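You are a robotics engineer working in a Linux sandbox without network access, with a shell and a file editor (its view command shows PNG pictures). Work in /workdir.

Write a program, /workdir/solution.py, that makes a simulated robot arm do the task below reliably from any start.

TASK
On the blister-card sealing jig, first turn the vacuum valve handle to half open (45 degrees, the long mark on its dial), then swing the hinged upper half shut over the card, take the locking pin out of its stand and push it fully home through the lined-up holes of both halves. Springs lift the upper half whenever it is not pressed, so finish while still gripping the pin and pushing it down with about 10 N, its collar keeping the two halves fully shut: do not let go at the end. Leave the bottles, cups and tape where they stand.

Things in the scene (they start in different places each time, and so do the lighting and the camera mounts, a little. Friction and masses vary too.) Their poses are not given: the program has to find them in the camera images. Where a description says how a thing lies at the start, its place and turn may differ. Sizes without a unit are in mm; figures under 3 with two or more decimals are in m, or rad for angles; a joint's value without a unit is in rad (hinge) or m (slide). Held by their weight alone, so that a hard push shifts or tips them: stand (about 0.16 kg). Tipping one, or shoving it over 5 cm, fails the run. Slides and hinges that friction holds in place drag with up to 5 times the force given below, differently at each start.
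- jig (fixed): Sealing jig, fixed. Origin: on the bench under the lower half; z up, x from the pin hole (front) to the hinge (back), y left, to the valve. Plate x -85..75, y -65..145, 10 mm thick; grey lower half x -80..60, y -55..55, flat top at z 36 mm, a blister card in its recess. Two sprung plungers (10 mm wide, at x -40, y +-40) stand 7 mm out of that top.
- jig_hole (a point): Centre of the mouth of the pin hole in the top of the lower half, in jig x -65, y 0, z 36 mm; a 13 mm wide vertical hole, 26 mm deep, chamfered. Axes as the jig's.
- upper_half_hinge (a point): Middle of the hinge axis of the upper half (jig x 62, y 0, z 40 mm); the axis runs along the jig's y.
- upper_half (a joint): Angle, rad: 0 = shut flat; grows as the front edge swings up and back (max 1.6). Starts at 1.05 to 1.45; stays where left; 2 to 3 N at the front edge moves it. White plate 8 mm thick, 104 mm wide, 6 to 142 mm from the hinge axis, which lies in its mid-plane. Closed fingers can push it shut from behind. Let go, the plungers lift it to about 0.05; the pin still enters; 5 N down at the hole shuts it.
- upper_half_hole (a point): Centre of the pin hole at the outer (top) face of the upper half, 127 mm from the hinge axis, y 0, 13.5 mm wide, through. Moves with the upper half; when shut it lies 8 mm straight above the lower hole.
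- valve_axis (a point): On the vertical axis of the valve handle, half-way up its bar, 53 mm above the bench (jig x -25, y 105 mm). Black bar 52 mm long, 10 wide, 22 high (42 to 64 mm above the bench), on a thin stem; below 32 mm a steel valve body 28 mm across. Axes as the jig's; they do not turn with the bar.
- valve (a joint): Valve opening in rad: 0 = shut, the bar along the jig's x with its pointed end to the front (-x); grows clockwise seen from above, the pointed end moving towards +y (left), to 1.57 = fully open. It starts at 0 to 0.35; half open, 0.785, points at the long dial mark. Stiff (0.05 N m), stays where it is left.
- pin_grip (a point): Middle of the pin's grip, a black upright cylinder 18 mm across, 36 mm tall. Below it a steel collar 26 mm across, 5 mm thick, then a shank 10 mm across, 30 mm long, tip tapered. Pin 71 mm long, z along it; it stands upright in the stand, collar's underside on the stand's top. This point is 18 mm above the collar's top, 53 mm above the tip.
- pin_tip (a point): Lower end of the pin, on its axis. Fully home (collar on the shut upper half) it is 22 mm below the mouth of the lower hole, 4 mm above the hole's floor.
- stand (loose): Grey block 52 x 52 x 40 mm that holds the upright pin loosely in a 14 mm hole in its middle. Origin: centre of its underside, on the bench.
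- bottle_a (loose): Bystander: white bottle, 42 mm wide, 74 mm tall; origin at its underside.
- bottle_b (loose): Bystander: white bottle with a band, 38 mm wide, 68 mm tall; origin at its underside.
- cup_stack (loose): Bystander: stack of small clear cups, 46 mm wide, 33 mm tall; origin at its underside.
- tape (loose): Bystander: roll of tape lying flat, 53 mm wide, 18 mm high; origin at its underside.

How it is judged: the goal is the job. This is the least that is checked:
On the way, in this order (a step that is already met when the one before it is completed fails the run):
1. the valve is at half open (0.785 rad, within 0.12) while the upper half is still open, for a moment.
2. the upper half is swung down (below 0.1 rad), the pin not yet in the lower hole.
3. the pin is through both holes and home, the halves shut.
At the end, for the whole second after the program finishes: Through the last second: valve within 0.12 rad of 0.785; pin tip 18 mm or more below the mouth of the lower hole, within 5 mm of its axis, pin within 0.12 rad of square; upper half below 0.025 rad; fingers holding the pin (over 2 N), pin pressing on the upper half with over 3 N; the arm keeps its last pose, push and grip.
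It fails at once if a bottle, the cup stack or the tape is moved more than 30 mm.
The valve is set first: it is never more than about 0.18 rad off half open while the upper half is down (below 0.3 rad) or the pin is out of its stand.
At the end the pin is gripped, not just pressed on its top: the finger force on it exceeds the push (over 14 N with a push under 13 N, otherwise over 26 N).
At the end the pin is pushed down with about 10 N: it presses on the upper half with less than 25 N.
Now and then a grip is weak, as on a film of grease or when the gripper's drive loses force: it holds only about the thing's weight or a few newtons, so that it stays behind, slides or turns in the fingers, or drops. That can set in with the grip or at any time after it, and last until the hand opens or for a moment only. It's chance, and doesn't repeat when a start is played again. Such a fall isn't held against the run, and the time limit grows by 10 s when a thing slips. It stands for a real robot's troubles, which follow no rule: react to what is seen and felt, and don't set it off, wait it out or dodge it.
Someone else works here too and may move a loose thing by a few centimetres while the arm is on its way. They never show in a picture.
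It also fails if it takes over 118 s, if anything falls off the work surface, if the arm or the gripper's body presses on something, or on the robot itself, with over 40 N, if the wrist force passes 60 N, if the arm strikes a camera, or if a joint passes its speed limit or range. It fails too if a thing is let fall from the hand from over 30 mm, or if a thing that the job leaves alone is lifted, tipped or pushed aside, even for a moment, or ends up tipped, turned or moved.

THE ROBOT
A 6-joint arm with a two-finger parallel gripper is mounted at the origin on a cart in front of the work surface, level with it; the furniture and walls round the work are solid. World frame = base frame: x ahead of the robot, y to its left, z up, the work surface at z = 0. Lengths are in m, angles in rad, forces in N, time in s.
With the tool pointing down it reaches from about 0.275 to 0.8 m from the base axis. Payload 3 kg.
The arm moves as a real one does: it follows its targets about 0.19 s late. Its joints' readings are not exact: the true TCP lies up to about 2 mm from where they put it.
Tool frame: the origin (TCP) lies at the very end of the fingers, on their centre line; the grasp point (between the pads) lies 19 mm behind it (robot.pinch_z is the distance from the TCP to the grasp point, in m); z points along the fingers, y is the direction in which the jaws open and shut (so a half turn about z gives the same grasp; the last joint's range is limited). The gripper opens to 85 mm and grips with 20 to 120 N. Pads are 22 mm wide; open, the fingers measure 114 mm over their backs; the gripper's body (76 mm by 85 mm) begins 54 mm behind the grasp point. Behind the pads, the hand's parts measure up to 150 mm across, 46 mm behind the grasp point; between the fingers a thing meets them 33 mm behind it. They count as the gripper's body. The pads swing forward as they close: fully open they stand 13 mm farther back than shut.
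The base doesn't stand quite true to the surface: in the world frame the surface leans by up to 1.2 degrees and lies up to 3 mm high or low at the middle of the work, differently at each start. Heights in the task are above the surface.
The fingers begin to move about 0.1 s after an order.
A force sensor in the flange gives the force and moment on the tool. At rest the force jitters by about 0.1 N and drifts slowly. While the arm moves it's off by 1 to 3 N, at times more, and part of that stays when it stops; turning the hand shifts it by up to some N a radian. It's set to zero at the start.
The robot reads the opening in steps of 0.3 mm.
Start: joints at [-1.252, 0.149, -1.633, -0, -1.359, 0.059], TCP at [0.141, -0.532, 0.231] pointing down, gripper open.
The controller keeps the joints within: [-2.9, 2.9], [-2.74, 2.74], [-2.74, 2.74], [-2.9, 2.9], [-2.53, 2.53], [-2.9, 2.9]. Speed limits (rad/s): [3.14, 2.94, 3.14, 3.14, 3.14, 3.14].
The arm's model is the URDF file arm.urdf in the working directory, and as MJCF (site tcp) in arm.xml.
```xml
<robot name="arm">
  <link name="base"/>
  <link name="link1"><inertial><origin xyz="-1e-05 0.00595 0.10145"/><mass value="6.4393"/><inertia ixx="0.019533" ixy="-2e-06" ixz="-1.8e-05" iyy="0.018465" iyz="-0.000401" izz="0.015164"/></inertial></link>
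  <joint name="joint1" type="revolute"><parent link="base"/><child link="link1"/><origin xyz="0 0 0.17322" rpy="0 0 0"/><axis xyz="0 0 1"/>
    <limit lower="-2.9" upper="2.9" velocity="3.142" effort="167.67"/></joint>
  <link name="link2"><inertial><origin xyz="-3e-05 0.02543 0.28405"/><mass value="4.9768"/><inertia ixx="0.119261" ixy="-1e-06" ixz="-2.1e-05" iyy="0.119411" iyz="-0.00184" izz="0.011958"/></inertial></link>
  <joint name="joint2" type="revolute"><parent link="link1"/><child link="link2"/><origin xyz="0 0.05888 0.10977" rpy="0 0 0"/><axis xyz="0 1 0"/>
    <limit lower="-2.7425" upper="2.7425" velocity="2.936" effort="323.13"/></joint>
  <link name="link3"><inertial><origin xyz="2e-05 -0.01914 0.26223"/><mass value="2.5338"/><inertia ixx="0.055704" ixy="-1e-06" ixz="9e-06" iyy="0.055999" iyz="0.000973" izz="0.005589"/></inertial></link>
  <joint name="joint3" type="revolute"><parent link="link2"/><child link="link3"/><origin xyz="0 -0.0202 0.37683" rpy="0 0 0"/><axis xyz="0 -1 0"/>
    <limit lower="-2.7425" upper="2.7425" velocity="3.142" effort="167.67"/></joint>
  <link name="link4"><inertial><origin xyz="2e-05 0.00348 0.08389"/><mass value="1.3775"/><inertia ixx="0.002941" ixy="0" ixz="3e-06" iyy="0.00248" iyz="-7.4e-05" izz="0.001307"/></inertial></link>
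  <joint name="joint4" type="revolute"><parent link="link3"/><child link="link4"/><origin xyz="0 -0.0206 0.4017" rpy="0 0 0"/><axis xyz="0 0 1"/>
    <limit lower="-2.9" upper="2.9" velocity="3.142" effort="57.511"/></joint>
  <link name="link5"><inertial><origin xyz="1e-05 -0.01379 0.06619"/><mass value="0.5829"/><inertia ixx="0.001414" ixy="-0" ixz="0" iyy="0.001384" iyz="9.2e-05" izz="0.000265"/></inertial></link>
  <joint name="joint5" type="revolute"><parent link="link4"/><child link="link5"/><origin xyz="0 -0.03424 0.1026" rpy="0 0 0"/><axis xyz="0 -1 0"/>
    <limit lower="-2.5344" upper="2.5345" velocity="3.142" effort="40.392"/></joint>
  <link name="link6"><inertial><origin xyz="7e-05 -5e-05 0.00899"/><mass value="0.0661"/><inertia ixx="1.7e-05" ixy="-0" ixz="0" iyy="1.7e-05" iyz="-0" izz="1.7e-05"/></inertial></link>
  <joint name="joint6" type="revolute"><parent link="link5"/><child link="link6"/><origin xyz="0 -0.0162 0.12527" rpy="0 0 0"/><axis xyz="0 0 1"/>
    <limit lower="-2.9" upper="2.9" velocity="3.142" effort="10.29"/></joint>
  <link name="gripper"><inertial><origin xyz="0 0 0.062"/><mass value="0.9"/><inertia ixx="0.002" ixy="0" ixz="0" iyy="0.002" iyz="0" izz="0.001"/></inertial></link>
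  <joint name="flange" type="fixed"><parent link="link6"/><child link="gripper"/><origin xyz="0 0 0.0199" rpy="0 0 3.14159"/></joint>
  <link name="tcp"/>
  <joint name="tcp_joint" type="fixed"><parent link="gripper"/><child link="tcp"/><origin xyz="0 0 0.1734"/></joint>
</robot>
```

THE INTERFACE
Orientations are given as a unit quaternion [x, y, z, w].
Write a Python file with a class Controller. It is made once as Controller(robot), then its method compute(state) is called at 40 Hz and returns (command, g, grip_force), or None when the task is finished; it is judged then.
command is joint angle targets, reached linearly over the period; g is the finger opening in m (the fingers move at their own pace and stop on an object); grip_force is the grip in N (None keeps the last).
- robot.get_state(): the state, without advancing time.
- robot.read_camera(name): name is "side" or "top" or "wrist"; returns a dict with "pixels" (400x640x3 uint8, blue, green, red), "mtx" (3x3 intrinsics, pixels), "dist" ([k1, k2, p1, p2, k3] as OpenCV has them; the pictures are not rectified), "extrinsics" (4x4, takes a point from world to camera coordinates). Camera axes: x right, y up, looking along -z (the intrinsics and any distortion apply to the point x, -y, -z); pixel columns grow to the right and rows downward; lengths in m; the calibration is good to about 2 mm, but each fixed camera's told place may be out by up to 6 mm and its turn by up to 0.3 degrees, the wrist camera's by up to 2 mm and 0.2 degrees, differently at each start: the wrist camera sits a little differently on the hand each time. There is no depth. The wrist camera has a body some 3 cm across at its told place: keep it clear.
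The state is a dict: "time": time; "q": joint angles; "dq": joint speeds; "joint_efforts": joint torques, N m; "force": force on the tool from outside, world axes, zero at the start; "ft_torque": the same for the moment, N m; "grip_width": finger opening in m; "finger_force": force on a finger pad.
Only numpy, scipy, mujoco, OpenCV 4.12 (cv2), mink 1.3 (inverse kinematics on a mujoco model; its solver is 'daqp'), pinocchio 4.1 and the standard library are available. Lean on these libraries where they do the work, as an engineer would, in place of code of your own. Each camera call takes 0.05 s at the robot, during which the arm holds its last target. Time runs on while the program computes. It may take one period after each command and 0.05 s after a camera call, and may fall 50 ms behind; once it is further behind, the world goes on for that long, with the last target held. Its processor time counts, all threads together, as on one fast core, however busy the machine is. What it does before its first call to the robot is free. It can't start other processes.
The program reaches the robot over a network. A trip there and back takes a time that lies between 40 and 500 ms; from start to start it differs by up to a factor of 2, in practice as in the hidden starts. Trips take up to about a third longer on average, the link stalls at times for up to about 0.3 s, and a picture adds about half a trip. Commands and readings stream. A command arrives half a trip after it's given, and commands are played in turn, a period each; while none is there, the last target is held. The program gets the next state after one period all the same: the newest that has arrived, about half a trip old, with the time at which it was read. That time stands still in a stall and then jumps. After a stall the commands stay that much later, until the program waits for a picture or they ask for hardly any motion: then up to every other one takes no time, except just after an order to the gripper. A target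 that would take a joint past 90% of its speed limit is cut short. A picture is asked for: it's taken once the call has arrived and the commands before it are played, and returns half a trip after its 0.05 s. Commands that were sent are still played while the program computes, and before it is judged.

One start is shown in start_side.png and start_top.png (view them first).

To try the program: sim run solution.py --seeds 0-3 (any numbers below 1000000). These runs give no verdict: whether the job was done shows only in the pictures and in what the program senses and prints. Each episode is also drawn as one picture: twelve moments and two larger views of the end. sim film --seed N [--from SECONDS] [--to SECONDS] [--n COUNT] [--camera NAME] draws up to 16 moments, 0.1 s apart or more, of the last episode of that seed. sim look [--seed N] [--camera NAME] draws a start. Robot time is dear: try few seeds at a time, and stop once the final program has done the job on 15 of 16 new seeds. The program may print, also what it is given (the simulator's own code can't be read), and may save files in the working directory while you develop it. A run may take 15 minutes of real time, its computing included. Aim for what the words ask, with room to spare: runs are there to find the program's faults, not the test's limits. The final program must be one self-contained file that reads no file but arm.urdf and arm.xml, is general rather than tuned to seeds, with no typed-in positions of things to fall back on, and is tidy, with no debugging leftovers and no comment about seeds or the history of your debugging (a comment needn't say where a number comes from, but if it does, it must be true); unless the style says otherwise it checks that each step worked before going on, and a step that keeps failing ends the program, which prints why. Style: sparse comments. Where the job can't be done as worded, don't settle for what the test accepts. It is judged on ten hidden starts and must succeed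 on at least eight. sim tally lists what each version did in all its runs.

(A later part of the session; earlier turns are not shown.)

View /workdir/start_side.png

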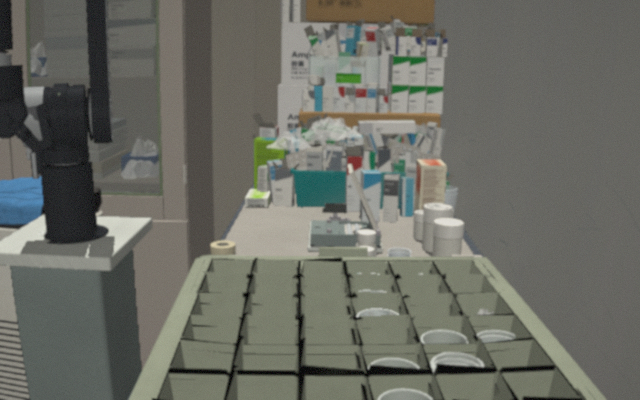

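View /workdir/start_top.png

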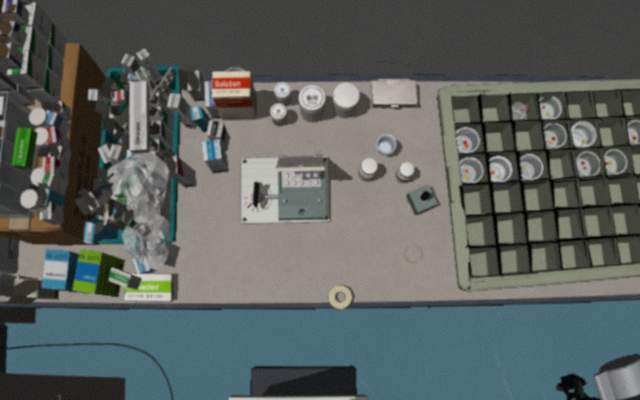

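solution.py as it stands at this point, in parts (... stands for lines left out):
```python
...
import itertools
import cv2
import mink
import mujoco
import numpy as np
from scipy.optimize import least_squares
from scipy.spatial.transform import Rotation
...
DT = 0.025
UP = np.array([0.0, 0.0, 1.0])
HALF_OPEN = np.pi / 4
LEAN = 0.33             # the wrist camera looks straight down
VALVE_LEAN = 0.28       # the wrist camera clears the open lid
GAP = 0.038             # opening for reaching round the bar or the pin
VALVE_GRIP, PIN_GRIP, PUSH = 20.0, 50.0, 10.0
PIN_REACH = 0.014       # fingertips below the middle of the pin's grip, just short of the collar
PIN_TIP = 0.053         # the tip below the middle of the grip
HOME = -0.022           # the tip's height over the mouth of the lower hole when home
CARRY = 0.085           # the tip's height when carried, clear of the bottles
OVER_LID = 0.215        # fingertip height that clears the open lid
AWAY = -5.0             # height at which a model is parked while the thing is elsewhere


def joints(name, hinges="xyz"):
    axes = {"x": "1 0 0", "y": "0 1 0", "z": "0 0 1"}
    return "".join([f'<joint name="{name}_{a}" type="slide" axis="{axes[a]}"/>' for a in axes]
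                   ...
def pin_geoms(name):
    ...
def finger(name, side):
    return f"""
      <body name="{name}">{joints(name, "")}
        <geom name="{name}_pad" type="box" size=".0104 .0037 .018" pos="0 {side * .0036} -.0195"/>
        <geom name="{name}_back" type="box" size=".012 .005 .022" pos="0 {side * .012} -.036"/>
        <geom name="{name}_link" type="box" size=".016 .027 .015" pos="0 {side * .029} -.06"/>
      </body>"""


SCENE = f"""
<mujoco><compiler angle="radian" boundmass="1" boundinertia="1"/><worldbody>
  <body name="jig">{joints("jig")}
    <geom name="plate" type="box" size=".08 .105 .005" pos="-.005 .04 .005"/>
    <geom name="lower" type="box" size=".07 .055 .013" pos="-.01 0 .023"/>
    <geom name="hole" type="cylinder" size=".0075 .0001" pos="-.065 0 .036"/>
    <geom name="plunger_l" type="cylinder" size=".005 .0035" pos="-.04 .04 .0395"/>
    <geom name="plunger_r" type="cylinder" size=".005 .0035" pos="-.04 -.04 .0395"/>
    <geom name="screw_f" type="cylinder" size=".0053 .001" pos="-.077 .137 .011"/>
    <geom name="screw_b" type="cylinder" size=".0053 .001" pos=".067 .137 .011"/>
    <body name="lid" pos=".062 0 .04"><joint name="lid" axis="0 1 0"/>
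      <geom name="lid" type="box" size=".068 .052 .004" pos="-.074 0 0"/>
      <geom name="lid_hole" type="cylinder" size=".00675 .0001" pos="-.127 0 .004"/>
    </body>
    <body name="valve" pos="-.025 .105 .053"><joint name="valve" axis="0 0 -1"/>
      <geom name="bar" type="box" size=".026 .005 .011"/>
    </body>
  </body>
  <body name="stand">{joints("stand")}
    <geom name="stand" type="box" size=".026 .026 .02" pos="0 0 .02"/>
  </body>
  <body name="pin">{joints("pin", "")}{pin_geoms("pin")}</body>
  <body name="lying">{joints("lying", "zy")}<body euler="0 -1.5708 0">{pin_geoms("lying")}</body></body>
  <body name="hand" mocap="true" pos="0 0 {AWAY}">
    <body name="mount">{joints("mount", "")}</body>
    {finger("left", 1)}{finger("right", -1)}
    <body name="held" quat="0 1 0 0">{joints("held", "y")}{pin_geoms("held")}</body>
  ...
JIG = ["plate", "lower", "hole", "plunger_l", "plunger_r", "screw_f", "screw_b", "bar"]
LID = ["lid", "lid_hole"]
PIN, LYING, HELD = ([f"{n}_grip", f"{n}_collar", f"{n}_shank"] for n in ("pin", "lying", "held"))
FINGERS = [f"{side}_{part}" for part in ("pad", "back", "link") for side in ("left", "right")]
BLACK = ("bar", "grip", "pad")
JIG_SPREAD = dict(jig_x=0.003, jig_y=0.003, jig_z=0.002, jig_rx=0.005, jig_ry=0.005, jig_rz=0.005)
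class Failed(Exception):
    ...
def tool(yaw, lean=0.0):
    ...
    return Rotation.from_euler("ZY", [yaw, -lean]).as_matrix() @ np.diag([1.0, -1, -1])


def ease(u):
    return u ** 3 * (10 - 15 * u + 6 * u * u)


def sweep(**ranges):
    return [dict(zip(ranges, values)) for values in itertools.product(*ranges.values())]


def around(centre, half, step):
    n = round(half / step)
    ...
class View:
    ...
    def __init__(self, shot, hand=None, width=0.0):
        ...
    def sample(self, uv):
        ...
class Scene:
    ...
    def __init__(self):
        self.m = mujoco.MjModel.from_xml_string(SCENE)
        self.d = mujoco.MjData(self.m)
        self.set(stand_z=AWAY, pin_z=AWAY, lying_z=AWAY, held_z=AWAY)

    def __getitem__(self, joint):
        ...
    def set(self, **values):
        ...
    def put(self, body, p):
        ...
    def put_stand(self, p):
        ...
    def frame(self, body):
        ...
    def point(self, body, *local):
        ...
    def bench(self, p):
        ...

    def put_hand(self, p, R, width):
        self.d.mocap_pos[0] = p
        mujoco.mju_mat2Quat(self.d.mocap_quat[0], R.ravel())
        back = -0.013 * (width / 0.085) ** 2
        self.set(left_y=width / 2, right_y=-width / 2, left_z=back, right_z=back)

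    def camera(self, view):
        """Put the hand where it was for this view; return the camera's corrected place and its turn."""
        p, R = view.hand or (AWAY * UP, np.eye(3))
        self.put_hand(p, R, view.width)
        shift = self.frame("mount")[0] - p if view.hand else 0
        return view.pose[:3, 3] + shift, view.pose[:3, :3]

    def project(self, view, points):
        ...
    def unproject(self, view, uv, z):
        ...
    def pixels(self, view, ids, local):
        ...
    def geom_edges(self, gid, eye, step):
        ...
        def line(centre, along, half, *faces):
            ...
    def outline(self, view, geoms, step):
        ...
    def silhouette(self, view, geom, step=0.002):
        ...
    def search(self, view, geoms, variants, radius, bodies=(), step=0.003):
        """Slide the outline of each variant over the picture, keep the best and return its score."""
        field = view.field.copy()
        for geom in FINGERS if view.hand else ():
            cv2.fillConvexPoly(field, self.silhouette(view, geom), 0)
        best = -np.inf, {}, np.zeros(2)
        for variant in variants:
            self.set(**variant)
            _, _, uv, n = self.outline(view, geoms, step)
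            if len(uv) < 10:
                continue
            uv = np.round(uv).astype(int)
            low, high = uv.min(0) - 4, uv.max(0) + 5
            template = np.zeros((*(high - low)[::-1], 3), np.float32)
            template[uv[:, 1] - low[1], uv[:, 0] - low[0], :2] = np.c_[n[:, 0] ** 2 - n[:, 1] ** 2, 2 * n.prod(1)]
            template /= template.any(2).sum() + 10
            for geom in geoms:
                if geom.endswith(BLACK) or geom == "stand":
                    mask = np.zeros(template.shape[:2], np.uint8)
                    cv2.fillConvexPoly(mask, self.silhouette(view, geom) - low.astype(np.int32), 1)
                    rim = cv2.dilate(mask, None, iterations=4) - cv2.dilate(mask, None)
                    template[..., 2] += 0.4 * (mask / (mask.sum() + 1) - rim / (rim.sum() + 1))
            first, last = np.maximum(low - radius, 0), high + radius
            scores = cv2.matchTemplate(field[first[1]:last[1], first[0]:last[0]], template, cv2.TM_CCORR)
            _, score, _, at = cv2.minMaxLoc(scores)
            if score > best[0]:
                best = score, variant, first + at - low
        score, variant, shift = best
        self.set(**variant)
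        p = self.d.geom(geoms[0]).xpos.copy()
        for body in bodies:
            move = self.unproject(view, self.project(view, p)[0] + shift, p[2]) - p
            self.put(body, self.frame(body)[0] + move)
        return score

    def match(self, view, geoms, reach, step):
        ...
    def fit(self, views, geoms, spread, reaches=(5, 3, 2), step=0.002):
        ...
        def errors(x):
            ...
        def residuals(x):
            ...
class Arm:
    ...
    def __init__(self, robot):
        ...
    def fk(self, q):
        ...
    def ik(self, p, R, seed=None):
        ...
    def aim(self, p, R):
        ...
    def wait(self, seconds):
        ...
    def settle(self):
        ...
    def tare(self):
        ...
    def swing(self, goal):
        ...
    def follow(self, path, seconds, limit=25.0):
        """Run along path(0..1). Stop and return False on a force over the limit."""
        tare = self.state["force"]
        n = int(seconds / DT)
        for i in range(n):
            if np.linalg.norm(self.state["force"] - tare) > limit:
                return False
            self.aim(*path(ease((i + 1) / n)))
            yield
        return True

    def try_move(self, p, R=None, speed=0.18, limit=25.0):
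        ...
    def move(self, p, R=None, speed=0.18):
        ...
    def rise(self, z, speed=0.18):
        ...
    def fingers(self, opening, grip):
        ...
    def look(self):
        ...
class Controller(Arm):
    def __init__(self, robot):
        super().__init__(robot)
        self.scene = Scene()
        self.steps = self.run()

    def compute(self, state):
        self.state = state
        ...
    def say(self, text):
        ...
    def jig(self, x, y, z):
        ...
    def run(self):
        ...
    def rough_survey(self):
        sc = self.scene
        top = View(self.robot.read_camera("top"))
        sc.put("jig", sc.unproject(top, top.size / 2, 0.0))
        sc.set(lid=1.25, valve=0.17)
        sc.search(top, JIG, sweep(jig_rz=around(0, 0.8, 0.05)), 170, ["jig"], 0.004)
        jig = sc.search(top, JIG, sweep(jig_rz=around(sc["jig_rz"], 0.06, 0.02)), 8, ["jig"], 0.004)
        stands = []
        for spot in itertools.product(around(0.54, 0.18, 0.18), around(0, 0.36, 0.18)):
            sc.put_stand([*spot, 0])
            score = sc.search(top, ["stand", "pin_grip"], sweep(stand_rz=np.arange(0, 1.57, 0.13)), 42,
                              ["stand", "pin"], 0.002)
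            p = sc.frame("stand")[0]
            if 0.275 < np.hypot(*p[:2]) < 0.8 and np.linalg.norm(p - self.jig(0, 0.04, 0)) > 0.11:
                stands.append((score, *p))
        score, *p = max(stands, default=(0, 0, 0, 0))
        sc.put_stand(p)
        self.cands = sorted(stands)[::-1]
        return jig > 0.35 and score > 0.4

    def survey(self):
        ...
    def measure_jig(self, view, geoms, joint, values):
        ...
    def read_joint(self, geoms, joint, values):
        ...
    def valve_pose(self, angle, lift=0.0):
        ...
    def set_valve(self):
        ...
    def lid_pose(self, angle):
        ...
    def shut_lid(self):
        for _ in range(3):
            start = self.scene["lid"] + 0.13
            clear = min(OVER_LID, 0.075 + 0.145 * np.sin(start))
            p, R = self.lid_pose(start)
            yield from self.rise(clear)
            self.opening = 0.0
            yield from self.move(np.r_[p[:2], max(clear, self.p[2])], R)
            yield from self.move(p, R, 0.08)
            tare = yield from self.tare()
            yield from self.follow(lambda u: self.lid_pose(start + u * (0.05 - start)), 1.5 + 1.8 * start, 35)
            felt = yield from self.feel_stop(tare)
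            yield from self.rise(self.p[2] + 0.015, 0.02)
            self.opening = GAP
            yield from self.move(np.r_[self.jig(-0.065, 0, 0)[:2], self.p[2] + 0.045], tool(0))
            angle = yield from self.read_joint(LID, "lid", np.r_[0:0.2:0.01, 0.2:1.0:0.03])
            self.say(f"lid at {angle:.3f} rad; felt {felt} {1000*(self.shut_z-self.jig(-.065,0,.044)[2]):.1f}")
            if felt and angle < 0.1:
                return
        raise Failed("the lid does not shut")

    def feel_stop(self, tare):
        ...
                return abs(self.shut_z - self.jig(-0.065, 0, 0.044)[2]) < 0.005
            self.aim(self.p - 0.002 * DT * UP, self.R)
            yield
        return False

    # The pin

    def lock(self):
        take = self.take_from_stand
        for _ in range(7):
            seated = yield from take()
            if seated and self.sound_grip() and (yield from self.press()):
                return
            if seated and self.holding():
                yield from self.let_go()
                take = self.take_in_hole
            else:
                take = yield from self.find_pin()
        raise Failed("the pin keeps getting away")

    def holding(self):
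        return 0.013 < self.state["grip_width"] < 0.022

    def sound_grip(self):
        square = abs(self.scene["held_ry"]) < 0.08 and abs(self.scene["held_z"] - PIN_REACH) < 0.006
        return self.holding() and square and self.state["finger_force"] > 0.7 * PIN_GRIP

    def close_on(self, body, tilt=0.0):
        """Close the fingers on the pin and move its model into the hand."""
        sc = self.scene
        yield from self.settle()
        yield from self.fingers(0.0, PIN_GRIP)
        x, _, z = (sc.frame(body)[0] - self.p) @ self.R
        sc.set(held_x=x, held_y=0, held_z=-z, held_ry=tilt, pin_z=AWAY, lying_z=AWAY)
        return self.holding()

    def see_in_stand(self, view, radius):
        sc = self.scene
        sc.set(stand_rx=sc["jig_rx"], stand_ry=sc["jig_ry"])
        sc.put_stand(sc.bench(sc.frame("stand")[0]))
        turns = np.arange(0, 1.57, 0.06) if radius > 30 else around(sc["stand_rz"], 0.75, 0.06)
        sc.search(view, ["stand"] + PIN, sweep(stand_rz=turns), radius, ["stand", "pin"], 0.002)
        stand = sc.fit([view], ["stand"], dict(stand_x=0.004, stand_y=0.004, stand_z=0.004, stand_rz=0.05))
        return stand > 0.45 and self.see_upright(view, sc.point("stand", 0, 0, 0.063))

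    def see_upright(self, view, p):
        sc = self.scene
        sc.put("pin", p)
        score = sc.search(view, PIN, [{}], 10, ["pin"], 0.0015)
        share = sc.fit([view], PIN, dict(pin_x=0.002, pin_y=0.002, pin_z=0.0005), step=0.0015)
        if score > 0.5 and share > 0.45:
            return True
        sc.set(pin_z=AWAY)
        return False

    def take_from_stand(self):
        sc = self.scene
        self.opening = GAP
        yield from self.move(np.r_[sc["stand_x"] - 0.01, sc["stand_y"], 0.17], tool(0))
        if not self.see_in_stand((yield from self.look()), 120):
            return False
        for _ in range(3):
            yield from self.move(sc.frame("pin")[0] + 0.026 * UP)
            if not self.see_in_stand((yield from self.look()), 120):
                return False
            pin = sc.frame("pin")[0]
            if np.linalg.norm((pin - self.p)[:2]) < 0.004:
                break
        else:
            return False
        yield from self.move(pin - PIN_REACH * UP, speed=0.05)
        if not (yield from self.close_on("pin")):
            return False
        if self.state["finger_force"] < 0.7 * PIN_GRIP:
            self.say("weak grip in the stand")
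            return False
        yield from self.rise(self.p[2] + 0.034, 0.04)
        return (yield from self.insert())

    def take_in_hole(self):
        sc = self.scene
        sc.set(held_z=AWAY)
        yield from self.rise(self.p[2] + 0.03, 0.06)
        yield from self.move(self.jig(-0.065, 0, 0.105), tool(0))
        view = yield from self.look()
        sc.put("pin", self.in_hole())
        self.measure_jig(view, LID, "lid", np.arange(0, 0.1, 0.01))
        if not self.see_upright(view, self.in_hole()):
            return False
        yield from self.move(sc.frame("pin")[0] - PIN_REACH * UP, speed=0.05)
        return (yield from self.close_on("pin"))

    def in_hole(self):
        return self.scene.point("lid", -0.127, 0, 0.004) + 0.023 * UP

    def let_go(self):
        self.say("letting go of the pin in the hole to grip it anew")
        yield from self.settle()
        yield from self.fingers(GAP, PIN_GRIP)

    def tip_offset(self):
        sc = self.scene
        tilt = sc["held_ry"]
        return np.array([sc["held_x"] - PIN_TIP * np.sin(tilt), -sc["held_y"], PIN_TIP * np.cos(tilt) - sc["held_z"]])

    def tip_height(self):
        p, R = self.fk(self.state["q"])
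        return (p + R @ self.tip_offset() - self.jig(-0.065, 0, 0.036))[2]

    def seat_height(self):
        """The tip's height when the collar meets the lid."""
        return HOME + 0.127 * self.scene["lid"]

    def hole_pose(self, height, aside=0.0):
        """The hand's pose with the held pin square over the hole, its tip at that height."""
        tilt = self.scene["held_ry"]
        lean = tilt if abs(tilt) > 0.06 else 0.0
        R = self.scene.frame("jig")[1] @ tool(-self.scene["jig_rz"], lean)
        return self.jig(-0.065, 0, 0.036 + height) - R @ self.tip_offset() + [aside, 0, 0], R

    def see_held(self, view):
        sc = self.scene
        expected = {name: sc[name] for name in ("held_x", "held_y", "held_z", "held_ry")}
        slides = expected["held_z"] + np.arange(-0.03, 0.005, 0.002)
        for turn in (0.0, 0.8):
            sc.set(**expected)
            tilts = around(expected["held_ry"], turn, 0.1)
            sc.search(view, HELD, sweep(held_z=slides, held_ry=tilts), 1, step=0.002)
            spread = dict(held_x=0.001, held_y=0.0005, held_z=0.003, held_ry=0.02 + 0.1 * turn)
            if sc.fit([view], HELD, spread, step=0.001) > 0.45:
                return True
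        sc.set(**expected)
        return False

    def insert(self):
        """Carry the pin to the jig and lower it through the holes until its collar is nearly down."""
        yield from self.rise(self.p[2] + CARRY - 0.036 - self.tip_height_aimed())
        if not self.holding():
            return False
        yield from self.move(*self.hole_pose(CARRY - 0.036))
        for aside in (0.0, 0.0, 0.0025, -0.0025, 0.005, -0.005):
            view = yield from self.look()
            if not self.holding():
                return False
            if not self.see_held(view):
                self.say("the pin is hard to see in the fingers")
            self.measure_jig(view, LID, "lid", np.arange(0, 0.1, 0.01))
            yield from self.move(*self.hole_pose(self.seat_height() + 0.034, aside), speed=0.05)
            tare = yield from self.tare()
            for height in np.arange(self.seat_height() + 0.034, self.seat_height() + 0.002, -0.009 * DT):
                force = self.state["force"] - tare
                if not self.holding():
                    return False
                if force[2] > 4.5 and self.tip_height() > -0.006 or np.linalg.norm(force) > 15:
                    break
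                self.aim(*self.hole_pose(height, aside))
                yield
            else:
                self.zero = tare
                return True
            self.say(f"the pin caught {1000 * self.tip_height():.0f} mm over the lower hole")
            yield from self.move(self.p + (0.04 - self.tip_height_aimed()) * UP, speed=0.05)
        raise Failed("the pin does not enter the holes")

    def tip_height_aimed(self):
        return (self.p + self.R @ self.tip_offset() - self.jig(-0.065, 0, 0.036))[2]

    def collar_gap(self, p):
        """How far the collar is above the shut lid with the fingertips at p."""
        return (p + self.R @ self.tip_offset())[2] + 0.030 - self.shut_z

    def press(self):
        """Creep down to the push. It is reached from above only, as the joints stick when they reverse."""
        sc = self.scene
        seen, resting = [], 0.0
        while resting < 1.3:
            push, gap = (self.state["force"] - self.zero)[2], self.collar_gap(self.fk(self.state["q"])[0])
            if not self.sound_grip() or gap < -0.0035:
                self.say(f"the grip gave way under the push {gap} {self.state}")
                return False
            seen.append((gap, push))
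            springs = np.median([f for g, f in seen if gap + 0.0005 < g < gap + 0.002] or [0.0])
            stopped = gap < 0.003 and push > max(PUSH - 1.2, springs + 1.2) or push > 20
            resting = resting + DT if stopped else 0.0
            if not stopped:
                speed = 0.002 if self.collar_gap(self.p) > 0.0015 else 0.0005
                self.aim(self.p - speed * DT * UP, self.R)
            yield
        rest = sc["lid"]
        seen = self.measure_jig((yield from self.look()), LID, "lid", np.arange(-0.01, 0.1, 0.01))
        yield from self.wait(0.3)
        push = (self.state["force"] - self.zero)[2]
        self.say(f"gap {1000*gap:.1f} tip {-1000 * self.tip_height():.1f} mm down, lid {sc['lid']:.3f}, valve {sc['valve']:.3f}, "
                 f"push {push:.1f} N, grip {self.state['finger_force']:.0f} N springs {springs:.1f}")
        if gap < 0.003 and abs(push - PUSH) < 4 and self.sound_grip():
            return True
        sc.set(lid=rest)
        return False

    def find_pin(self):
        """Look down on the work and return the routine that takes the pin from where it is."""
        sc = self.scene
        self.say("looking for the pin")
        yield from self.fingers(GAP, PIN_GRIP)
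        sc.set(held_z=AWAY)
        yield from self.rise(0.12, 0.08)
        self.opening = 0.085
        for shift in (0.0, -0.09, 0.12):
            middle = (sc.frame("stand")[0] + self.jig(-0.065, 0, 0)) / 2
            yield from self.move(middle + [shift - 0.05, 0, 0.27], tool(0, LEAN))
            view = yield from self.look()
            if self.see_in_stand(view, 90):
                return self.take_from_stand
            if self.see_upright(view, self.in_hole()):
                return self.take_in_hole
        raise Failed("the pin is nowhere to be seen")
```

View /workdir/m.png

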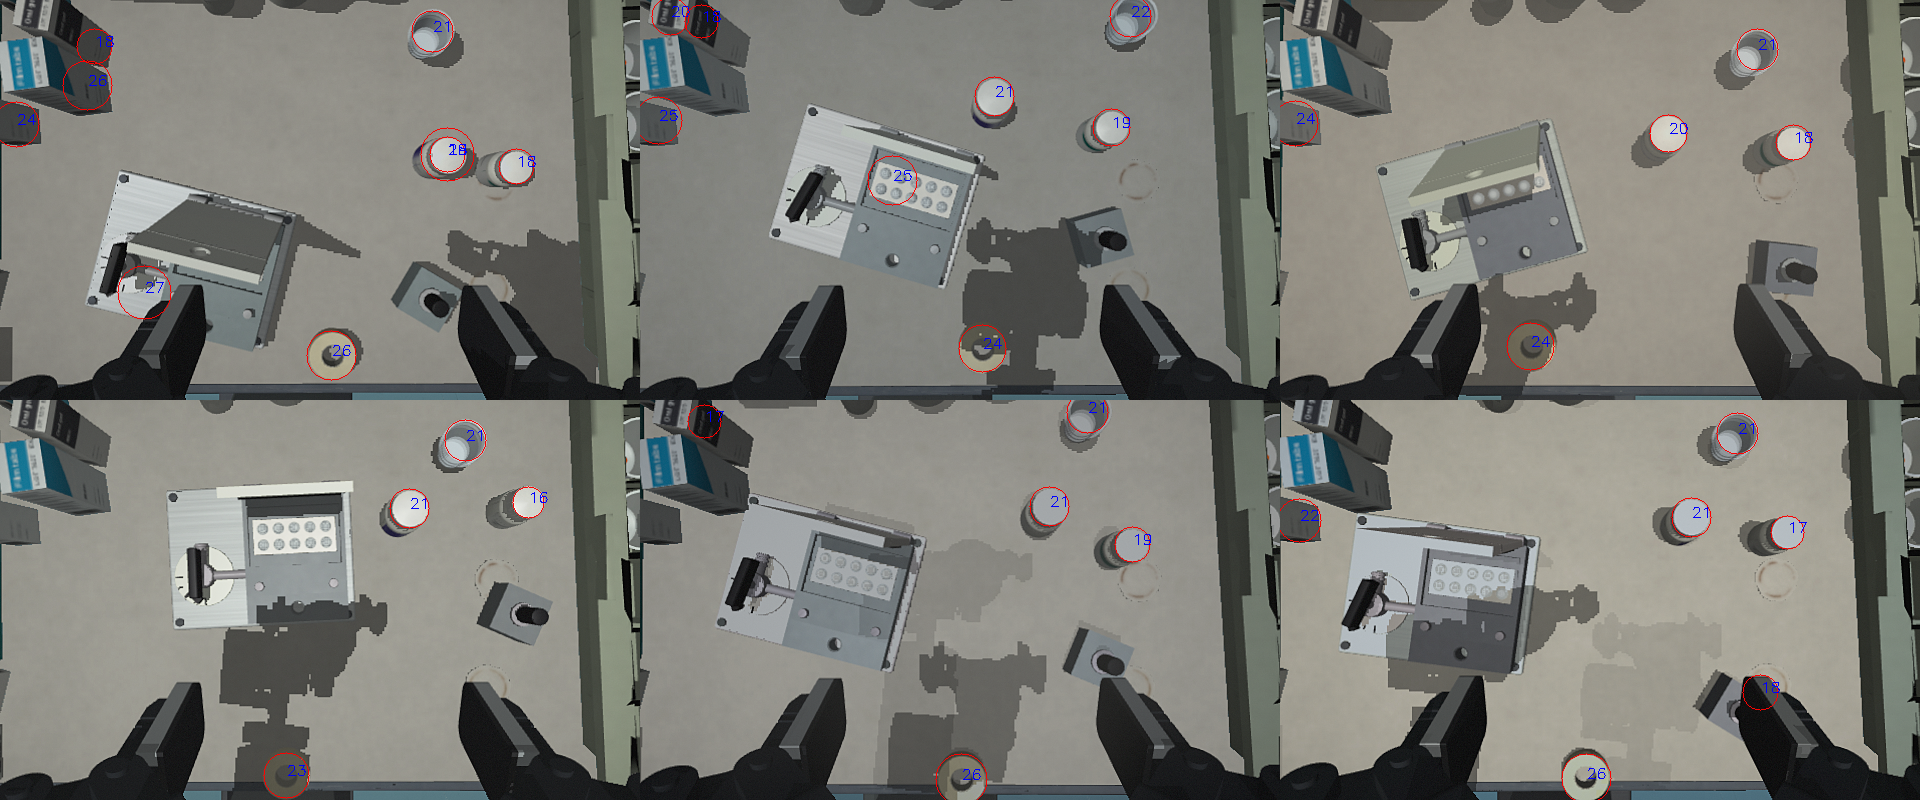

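```bash
cd /workdir; python - <<'E'
s=open('solution.py').read()
def rep(a,b):
    global s
    assert s.count(a)==1,(s.count(a),a)
    s=s.replace(a,b)
def between(a,b,new):
    global s
    i=s.index(a);j=s.index(b,i) if b else len(s);s=s[:i]+new+s[j:]
rep('''HOME = -0.022           # the tip's height over the mouth of the lower hole when home
CARRY = 0.085           # the tip's height when carried, clear of the bottles
''','''SHANK = 0.030
CARRY = 0.040           # the carried tip's height over the shut lid, clear of the bottles
''')
rep('''SCENE = f"""''','''def post(name):
    """A bystander, for clearance checks only: being invisible it hides nothing."""
    return f"""
  <body name="{name}">{joints(name, "")}
    <geom name="{name}" type="cylinder" size=".028 .04" pos="0 0 -.04" rgba="0 0 0 0"/>
  </body>"""


POSTS = [f"post{i}" for i in range(8)]
SCENE = f"""''')
rep('''  <body name="hand" mocap''','''  {"".join(map(post, POSTS))}
  <body name="hand" mocap''')
rep('''    <body name="held" quat''','''    <geom name="knuckles" type="box" size=".021 .075 .012" pos="0 0 -.075" rgba="0 0 0 0"/>
    <geom name="palm" type="box" size=".038 .043 .05" pos="0 0 -.123" rgba="0 0 0 0"/>
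    <body name="held" quat''')
rep('''        self.set(stand_z=AWAY, pin_z=AWAY, lying_z=AWAY, held_z=AWAY)
''','''        self.set(**{f"{body}_z": AWAY for body in ("stand", "pin", "lying", "held", *POSTS)})
''')
rep('''    def camera(self, view):''','''    def clearance(self, p, R):
        """Least distance, up to 2 cm, from the opened hand at that pose to the things on the bench."""
        self.put_hand(p, R, GAP)
        pairs = itertools.product([*FINGERS, "knuckles", "palm"], ["plate", "lower", "lid", "bar", "stand", *POSTS])
        return min(mujoco.mj_geomDistance(self.m, self.d, self.m.geom(a).id, self.m.geom(b).id, 0.02, None)
                   for a, b in pairs)

    def mark_bystanders(self, view):
        """Stand a post on each round thing in the picture: low on the wide tape, else as tall as a bottle."""
        grey = cv2.GaussianBlur(cv2.cvtColor(view.image, cv2.COLOR_BGR2GRAY), (0, 0), 0.7).astype(np.uint8)
        found = cv2.HoughCircles(grey, cv2.HOUGH_GRADIENT_ALT, 1.5, 25, param1=120, param2=0.7,
                                 minRadius=15, maxRadius=38)
        tops = []
        for u, v, r in [] if found is None else found[0]:
            low = self.unproject(view, (u, v), 0.02)
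            wide = np.linalg.norm(self.unproject(view, (u + r, v), 0.02) - low) > 0.0245
            top = low if wide else self.unproject(view, (u, v), 0.075)
            distances = [np.linalg.norm((top - self.frame(body)[0])[:2]) for body in ("lying", "stand", "jig")]
            if np.all(distances > np.array([0.03, 0.04, 0.07])):
                tops.append((distances[0], *top))
        tops = [top[1:] for top in sorted(tops)] + [AWAY * UP] * len(POSTS)
        for name, top in zip(POSTS, tops):
            self.put(name, top)

    def camera(self, view):''')
rep('''        for geom in FINGERS if view.hand else ():
            cv2.fillConvexPoly(field, self.silhouette(view, geom), 0)
''','''        for geom in FINGERS + ["bar"] * (geoms == LYING) if view.hand else ():
            cv2.fillConvexPoly(field, self.silhouette(view, geom), 0)
''')
rep('''        tare = self.state["force"]
        n = int(seconds / DT)
''','''        knots = [self.q]
        for u in np.linspace(0.125, 1, 8):
            knots.append(self.ik(*path(u), knots[-1]))
        tare = self.state["force"]
        n = int(max(seconds, 8 * np.abs(np.diff(knots, axis=0)).max()) / DT)
''')
rep('''        score, *p = max(stands, default=(0, 0, 0, 0))
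        sc.put_stand(p)
        self.cands = sorted(stands)[::-1]
        return jig > 0.35 and score > 0.4
''','''        self.stand_guesses = [p for score, *p in sorted(stands, reverse=True)[:4] if score > 0.5]
        sc.put_stand(AWAY * UP)
        return jig > 0.5 and bool(self.stand_guesses)
''')
rep('''        self.scene = Scene()
''','''        self.scene = Scene()
        self.stand_guesses = []     # places from the top picture, until the wrist camera has seen the stand
        self.shut_z = None          # felt height of the shut lid's top at the hole
        self.zero = None            # force reading with the pin touching nothing
''')
rep('''f"lid at {angle:.3f} rad; felt {felt} {1000*(self.shut_z-self.jig(-.065,0,.044)[2]):.1f}")
            if felt and angle < 0.1:
''','''"lid shut" if felt else f"lid still at {angle:.2f} rad")
            if abs(self.scene["valve"] - HALF_OPEN) > 0.08:
                raise Failed("the valve has moved off half open")
            if felt and angle < 0.12:
''')
between('    # The pin\n',None,'''    # The pin

    def lock(self):
        self.scene.put_stand(self.stand_guesses.pop(0))
        take = self.take_from_stand
        for _ in range(8):
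            entered = yield from take()
            if entered and self.sound_grip() and (yield from self.press()):
                return
            if entered and self.holding():
                self.say("letting go of the pin in the hole to grip it anew")
                yield from self.let_go()
                take = self.take_in_hole
            else:
                yield from self.let_go()
                take = yield from self.find_pin()
        raise Failed("the pin keeps getting away")

    def holding(self):
        return 0.013 < self.state["grip_width"] < 0.022

    def sound_grip(self):
        square = abs(self.scene["held_ry"]) < 0.08 and abs(self.scene["held_z"] - PIN_REACH) < 0.006
        return self.holding() and square and self.state["finger_force"] > 0.7 * PIN_GRIP

    def close_on(self, body, tilt=0.0):
        """Close the fingers on the pin and move its model into the hand; True if the grip is firm."""
        sc = self.scene
        self.zero = yield from self.tare()
        yield from self.fingers(0.0, PIN_GRIP)
        x, _, z = (sc.frame(body)[0] - self.p) @ self.R
        sc.set(held_x=x, held_y=0, held_z=-z, held_ry=tilt, pin_z=AWAY, lying_z=AWAY)
        return self.holding() and self.state["finger_force"] > 0.7 * PIN_GRIP

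    def let_go(self):
        yield from self.settle()
        yield from self.fingers(GAP, PIN_GRIP)
        self.scene.set(held_z=AWAY)
        yield from self.move(self.p - 0.02 * self.R[:, 2], speed=0.04)

    def see_in_stand(self, view, radius):
        sc = self.scene
        sc.set(stand_rx=sc["jig_rx"], stand_ry=sc["jig_ry"])
        before, turn = sc.bench(sc.frame("stand")[0]), sc["stand_rz"]
        sc.put_stand(before)
        sc.search(view, ["stand"] + PIN, sweep(stand_rz=np.arange(0, 1.57, 0.06)), radius, ["stand", "pin"], 0.002)
        if sc.fit([view], ["stand"], dict(stand_x=0.004, stand_y=0.004, stand_z=0.004, stand_rz=0.05)) > 0.6:
            self.stand_guesses = []
            return self.see_upright(view, sc.point("stand", 0, 0, 0.063))
        sc.put("stand", before)
        sc.set(stand_rz=turn, pin_z=AWAY)
        return False

    def see_in_hole(self, view):
        return self.see_upright(view, self.scene.point("lid", -0.127, 0, 0.027) - 0.0015 * UP)

    def see_upright(self, view, p):
        sc = self.scene
        sc.put("pin", p)
        score = sc.search(view, PIN, [{}], 10, ["pin"], 0.0015)
        share = sc.fit([view], PIN, dict(pin_x=0.002, pin_y=0.002, pin_z=0.0005), step=0.0015)
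        if score > 0.5 and share > 0.45:
            return True
        sc.set(pin_z=AWAY)
        return False

    def take_from_stand(self):
        sc = self.scene
        self.opening = GAP
        yield from self.move(np.r_[sc["stand_x"] + 0.005, sc["stand_y"], 0.23], tool(0))
        if not self.see_in_stand((yield from self.look()), 100):
            return False
        for _ in range(3):
            yield from self.move(sc.frame("pin")[0] + 0.028 * UP)
            if not self.see_in_stand((yield from self.look()), 120):
                return False
            pin = sc.frame("pin")[0]
            if np.linalg.norm((pin - self.p)[:2]) < 0.004:
                yield from self.move(pin - PIN_REACH * UP, speed=0.05)
                if not (yield from self.close_on("pin")):
                    return False
                yield from self.rise(self.p[2] + 0.034, 0.04)
                return (yield from self.insert())
            self.say("the stand has been moved")
        return False

    def take_in_hole(self):
        sc = self.scene
        self.opening = GAP
        yield from self.rise(0.1)
        yield from self.move(self.jig(-0.065, 0, 0.105), tool(0))
        view = yield from self.look()
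        sc.put("pin", sc.point("lid", -0.127, 0, 0.027))
        self.measure_jig(view, LID, "lid", np.arange(0, 0.1, 0.01))
        if not self.see_in_hole(view):
            return False
        yield from self.move(sc.frame("pin")[0] - PIN_REACH * UP, speed=0.05)
        yield from self.close_on("pin")
        return True

    def tip_offset(self):
        sc = self.scene
        tilt = sc["held_ry"]
        return np.array([sc["held_x"] - PIN_TIP * np.sin(tilt), -sc["held_y"], PIN_TIP * np.cos(tilt) - sc["held_z"]])

    def tip_height(self, q):
        """The held pin's tip over the top of the shut lid."""
        p, R = self.fk(q)
        return (p + R @ self.tip_offset())[2] - self.shut_z

    def hole_pose(self, height, aside=0.0):
        """The hand's pose with the held pin square over the hole, its tip that high over the shut lid."""
        tilt = self.scene["held_ry"]
        R = self.scene.frame("jig")[1] @ tool(-self.scene["jig_rz"], tilt if abs(tilt) > 0.06 else 0.0)
        x, y, _ = self.jig(-0.065, 0, 0.044 + height)
        return [x + aside, y, self.shut_z + height] - R @ self.tip_offset(), R

    def see_held(self, view):
        """Measure how the pin sits in the fingers: it may have slid or turned."""
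        sc = self.scene
        expected = {name: sc[name] for name in ("held_x", "held_y", "held_z", "held_ry")}
        slanted = abs(sc["held_ry"]) > 0.3
        slides = sc["held_z"] + (around(0, 0.004, 0.002) if slanted else np.arange(-0.03, 0.005, 0.002))
        for turn in (0.1 * slanted, 0.8):
            sc.search(view, HELD, sweep(held_z=slides, held_ry=around(sc["held_ry"], turn, 0.1)), 1, step=0.002)
            spread = dict(held_x=0.001 + 0.002 * slanted, held_y=0.0005, held_z=0.003, held_ry=0.02 + 0.2 * turn)
            if sc.fit([view], HELD, spread, step=0.001) > 0.45:
                return
            sc.set(**expected)

    def insert(self):
        """Carry the pin to the jig and lower it through the holes until its collar is nearly down."""
        yield from self.rise(self.p[2] + CARRY - self.tip_height(self.q))
        if not self.holding():
            return False
        yield from self.move(*self.hole_pose(CARRY))
        for aside in (0.0, 0.0, 0.003, -0.003, 0.006, -0.006):
            view = yield from self.look()
            if not self.holding():
                return False
            self.see_held(view)
            self.measure_jig(view, LID, "lid", np.arange(0, 0.1, 0.01))
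            lid_top = np.clip(self.scene.point("lid", -0.127, 0, 0.004)[2] - self.shut_z, 0, 0.01)
            yield from self.move(*self.hole_pose(lid_top + 0.008, aside), speed=0.05)
            self.zero = yield from self.tare()
            height = lid_top + 0.008
            while height > lid_top + 0.002 - SHANK:
                force = self.state["force"] - self.zero
                if not self.holding():
                    return False
                if force[2] > (4.5 if height > -0.016 else 10) or np.linalg.norm(force) > 15:
                    break
                height -= DT * (0.005 if -0.004 < height < lid_top + 0.003 else 0.01)
                self.aim(*self.hole_pose(height, aside))
                yield
            if self.tip_height(self.state["q"]) < -0.014:
                return True
            self.say("the pin caught at the hole")
            yield from self.rise(self.p[2] + 0.03 - self.tip_height(self.q), 0.04)
        raise Failed("the pin does not enter the holes")

    def press(self):
        """Creep down to the push. It is reached from above only, as the joints stick when they reverse."""
        seen, resting = [], 0.0
        while resting < 1.5:
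            push, gap = (self.state["force"] - self.zero)[2], self.tip_height(self.state["q"]) + SHANK
            if not self.sound_grip() or min(gap, self.tip_height(self.q) + SHANK + 0.002) < -0.003:
                self.say(f"the grip gave way under the push {gap} {self.state}")
                return False
            seen.append((gap, push))
            springs = np.median([f for g, f in seen if gap + 0.0005 < g < gap + 0.002] or [0.0])
            enough = max(PUSH - 1.2, springs + 1.2) if gap < 0.004 else 20.0
            resting = resting + DT if push > enough - 0.6 * (resting > 0) else 0.0
            if not resting:
                speed = 0.002 if self.tip_height(self.q) + SHANK > 0.003 else 0.0005
                self.aim(self.p - speed * DT * UP, self.R)
            yield
        self.say(f"collar {1000 * gap:+.1f} mm from home, push {push:.1f} N, grip {self.state['finger_force']:.0f} N")
        return gap < 0.004 and abs(push - PUSH) < 4

    # A pin that got away

    def find_pin(self):
        """Look down on the work and return the routine that takes the pin from where it is."""
        sc = self.scene
        self.say("looking for the pin")
        self.opening = 0.085
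        yield from self.rise(0.13)
        for shift in (0.0, -0.09, 0.12):
            middle = sc.bench(sc.frame("stand")[0] + [shift, 0, 0])
            if not self.stand_guesses:
                middle = (middle + self.jig(-0.065, 0, 0) + [shift, 0, 0]) / 2
            yield from self.move(middle + [-0.05, 0, 0.3], tool(0, LEAN))
            view = yield from self.look()
            if self.see_in_stand(view, 90):
                return self.take_from_stand
            if self.stand_guesses:
                sc.put_stand(self.stand_guesses.pop(0))
                return self.take_from_stand
            if self.see_in_hole(view):
                return self.take_in_hole
            sc.put("lying", middle + 0.014 * UP)
            if self.see_lying(view, 220):
                sc.mark_bystanders(view)
                return self.take_lying
            sc.set(lying_z=AWAY)
        raise Failed("the pin is nowhere to be seen")

    def see_lying(self, view, radius):
        sc = self.scene
        sc.search(view, LYING, sweep(lying_ry=[0.05], lying_rz=around(0, 3.1, 0.15)), radius, ["lying"], 0.002)
        turns = np.r_[around(sc["lying_rz"], 0.15, 0.05), around(sc["lying_rz"] + np.pi, 0.15, 0.05)]
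        return sc.search(view, LYING, sweep(lying_ry=[-0.11, 0.28], lying_rz=turns), 12, ["lying"], 0.002) > 0.6

    def measure_lying(self):
        """Two pictures from either side give the lying pin's place and height."""
        sc = self.scene
        self.opening = 0.085
        yield from self.rise(0.13)
        centre, views, rays = sc.frame("lying")[0], [], []
        for side in (0.04, -0.04):
            yield from self.move(np.r_[centre[:2] + [-0.045, side], 0.14], tool(0, LEAN))
            views.append((yield from self.look()))
            if not self.see_lying(views[-1], 70):
                return False
            eye = sc.camera(views[-1])[0]
            rays.append((eye, sc.frame("lying")[0] - eye))
        (eye, ray), (other_eye, other_ray) = rays
        along = np.linalg.lstsq(np.c_[ray, -other_ray], other_eye - eye)[0]
        sc.put("lying", eye + along[0] * ray)
        spread = dict(lying_x=0.004, lying_y=0.004, lying_z=0.006, lying_rz=0.1, lying_ry=0.05)
        share = sc.fit(views, LYING, spread, (7, 4, 2), 0.0015)
        grip = sc.frame("lying")[0]
        sc.set(lying_z=max(grip[2], sc.bench(grip)[2] + 0.011))
        self.opening = GAP
        return share > 0.4

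    def slant_pose(self, grip, yaw):
        """A grasp leaning over the pin's head, so that leaning as far the other way stands the pin up."""
        lean = min(0.8, 0.8 - self.scene["lying_ry"])
        return grip + 0.006 * np.array([np.cos(yaw), np.sin(yaw), 0]), tool(yaw, lean)

    def slant_room(self, grip, yaw):
        """Clearance for that grasp; nil if the wrist would be near straight or lean out over unsurveyed ground."""
        sc = self.scene
        off = abs(wrap(yaw - np.arctan2(grip[1], grip[0])))
        low, high = sorted((sc["stand_y"], sc.point("valve", 0, 0, 0)[1]))
        low, high = min(low, grip[1]), max(high, grip[1])
        if not (0.5 < off < 1.9 and low <= grip[1] - 0.13 * np.sin(yaw) <= high):
            return 0.0
        return sc.clearance(*self.slant_pose(grip, yaw))

    def turn_lying(self):
        """Pick the pin straight up and lay it down where there is room for the slanted grasp."""
        sc = self.scene
        grip, yaw = sc.frame("lying")[0], sc["lying_rz"]
        hand = wrap(2 * yaw) / 2
        pick = grip + [0.002 * np.cos(yaw), 0.002 * np.sin(yaw), -0.007]
        if sc.clearance(pick, tool(hand)) < 0.001:
            raise Failed("the pin lies where the fingers cannot get round it")
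        height = 0.0195 if sc["lying_ry"] > 0.1 else 0.012
        plans = []
        for spot, new_yaw in itertools.product(np.linspace(sc.frame("stand")[0], self.jig(-0.065, 0, 0), 9),
                                               around(0, 1.5, 0.25)):
            spot, new_hand = sc.bench(spot) + height * UP, wrap(hand + new_yaw - yaw)
            place = spot + tool(new_hand) @ tool(hand).T @ (pick - grip)
            tip = spot + [0.045 * np.cos(new_yaw), 0.045 * np.sin(new_yaw), -0.007]
            room = min(self.slant_room(spot, new_yaw + d) for d in (-0.2, 0.2))
            if room > 0.003 and abs(new_hand) < 2.4:
                room = min(room, sc.clearance(place, tool(new_hand)), sc.clearance(tip, tool(new_yaw)) + 0.015)
                plans.append((room - 0.001 * abs(new_hand - hand), new_hand, *place))
        room, new_hand, *place = max(plans, default=(0, 0))
        if room <= 0:
            raise Failed("there is no room to lay the pin down for a new grip")
        yield from self.move(np.r_[pick[:2], 0.11], tool(hand))
        yield from self.move(pick + 0.02 * UP, speed=0.1)
        yield from self.move(pick, speed=0.03)
        if not (yield from self.close_on("lying", np.pi / 2)):
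            return False
        yield from self.rise(0.09, 0.1)
        yield from self.swing(self.ik(np.r_[place[:2], 0.09], tool(new_hand), self.q + (hand - new_hand) * np.eye(6)[5]))
        yield from self.move(place + 0.015 * UP, speed=0.1)
        yield from self.try_move(np.array(place), speed=0.015, limit=6)
        held = self.holding()
        yield from self.let_go()
        sc.put("lying", place + 0.007 * UP)
        return held

    def take_lying(self):
        sc = self.scene
        for _ in range(3):
            if not (yield from self.measure_lying()):
                return False
            grip, yaw = sc.frame("lying")[0], wrap(sc["lying_rz"])
            self.say(f"the pin lies at {np.round(grip, 3)}, pointing {yaw:.2f} rad")
            if self.slant_room(grip, yaw) > 0.003:
                p, R = self.slant_pose(grip, yaw)
                tilt = sc["lying_ry"] + np.arccos(-R[2, 2]) - np.pi / 2
                yield from self.move(p + 0.1 * UP, R)
                yield from self.move(p + 0.02 * UP, speed=0.1)
                yield from self.move(p, speed=0.03)
                if not (yield from self.close_on("lying", tilt)):
                    return False
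                yield from self.rise(0.13, 0.1)
                yield from self.move(self.p, tool(0))
                return (yield from self.insert())
            if not (yield from self.turn_lying()):
                return False
        raise Failed("the pin does not come to lie so that it can be stood up")
''')
rep('''def sweep(''','''def wrap(angle):
    return (angle + np.pi) % (2 * np.pi) - np.pi


def sweep(''')
open('solution.py','w').write(s)
E
cat > dev/drop.py <<'E'
_L=Controller
class Controller(_L):
    dropped=False
    def set_valve(s):
        s.scene.set(); yield from s.wait(.1)
    def insert(s):
        if not s.dropped:
            s.dropped=True
            yield from s.rise(0.13)
            m=(s.scene.frame('stand')[0]*.55+s.jig(-.065,0,0)*.45)
            yield from s.move(np.r_[m[:2],0.13]); 
            a=np.random.default_rng(int(m[0]*1000)).uniform(-1.5,1.5)
            yield from s.move(np.r_[m[:2],m[2]+0.045],tool(a,0.3 if int(m[1]*1000)%2 else -0.3),0.08); yield from s.settle()
            s.opening=0.085; yield from s.wait(1.); yield from s.rise(.13)
            s.say('DROPPED'); return False
        return (yield from super().insert())
del Controller.set_valve
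E
(cat solution.py dev/log.py dev/drop.py) > dev/try.py; sim run dev/try.py --seeds 0,4
```

```text
seed 0: ran (58.27 s, 6.17 s of it while the program computed)
  peaks (forces smoothed over 0.04 s; joint_speed as a share of its limit): {'wrist_N': 22.64, 'joint_speed': 0.53}
  printed:
    data/r_19739_2288.pkl
      5.6 s  jig at [ 0.577 -0.024  0.001], valve 0.23, lid 1.46
     15.8 s  valve at 0.770 rad
     31.0 s  lid shut
     45.6 s  DROPPED
     48.0 s  looking for the pin
     56.3 s  the pin lies at [ 0.59  -0.127  0.016], pointing -3.10 rad
     56.3 s  stopped: there is no room to lay the pin down for a new grip
seed 4: stopped at 118.01 s: out of time (118.01 s, 7.73 s of it while the program computed)
  peaks (forces smoothed over 0.04 s; joint_speed as a share of its limit): {'wrist_N': 28.73, 'joint_speed': 0.58}
  printed:
    data/r_19739_2289.pkl
      5.7 s  jig at [0.592 0.04  0.002], valve 0.13, lid 1.44
     16.7 s  valve at 0.778 rad
     31.6 s  lid shut
     46.5 s  DROPPED
     48.5 s  looking for the pin
     56.6 s  the pin lies at [ 0.486 -0.055  0.017], pointing -0.97 rad
     73.5 s  the pin lies at [ 0.516 -0.122  0.017], pointing -1.00 rad
     93.5 s  letting go of the pin in the hole to grip it anew
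    104.8 s  collar -1.8 mm from home, push 15.8 N, grip 50 N
    104.8 s  letting go of the pin in the hole to grip it anew
    115.4 s  collar -2.0 mm from home, push 15.0 N, grip 50 N
    115.4 s  letting go of the pin in the hole to grip it anew
seed 0 drawn, picture: /workdir/pics/film_25_0.png
seed 4 drawn, picture: /workdir/pics/film_25_4.png
2 run
```

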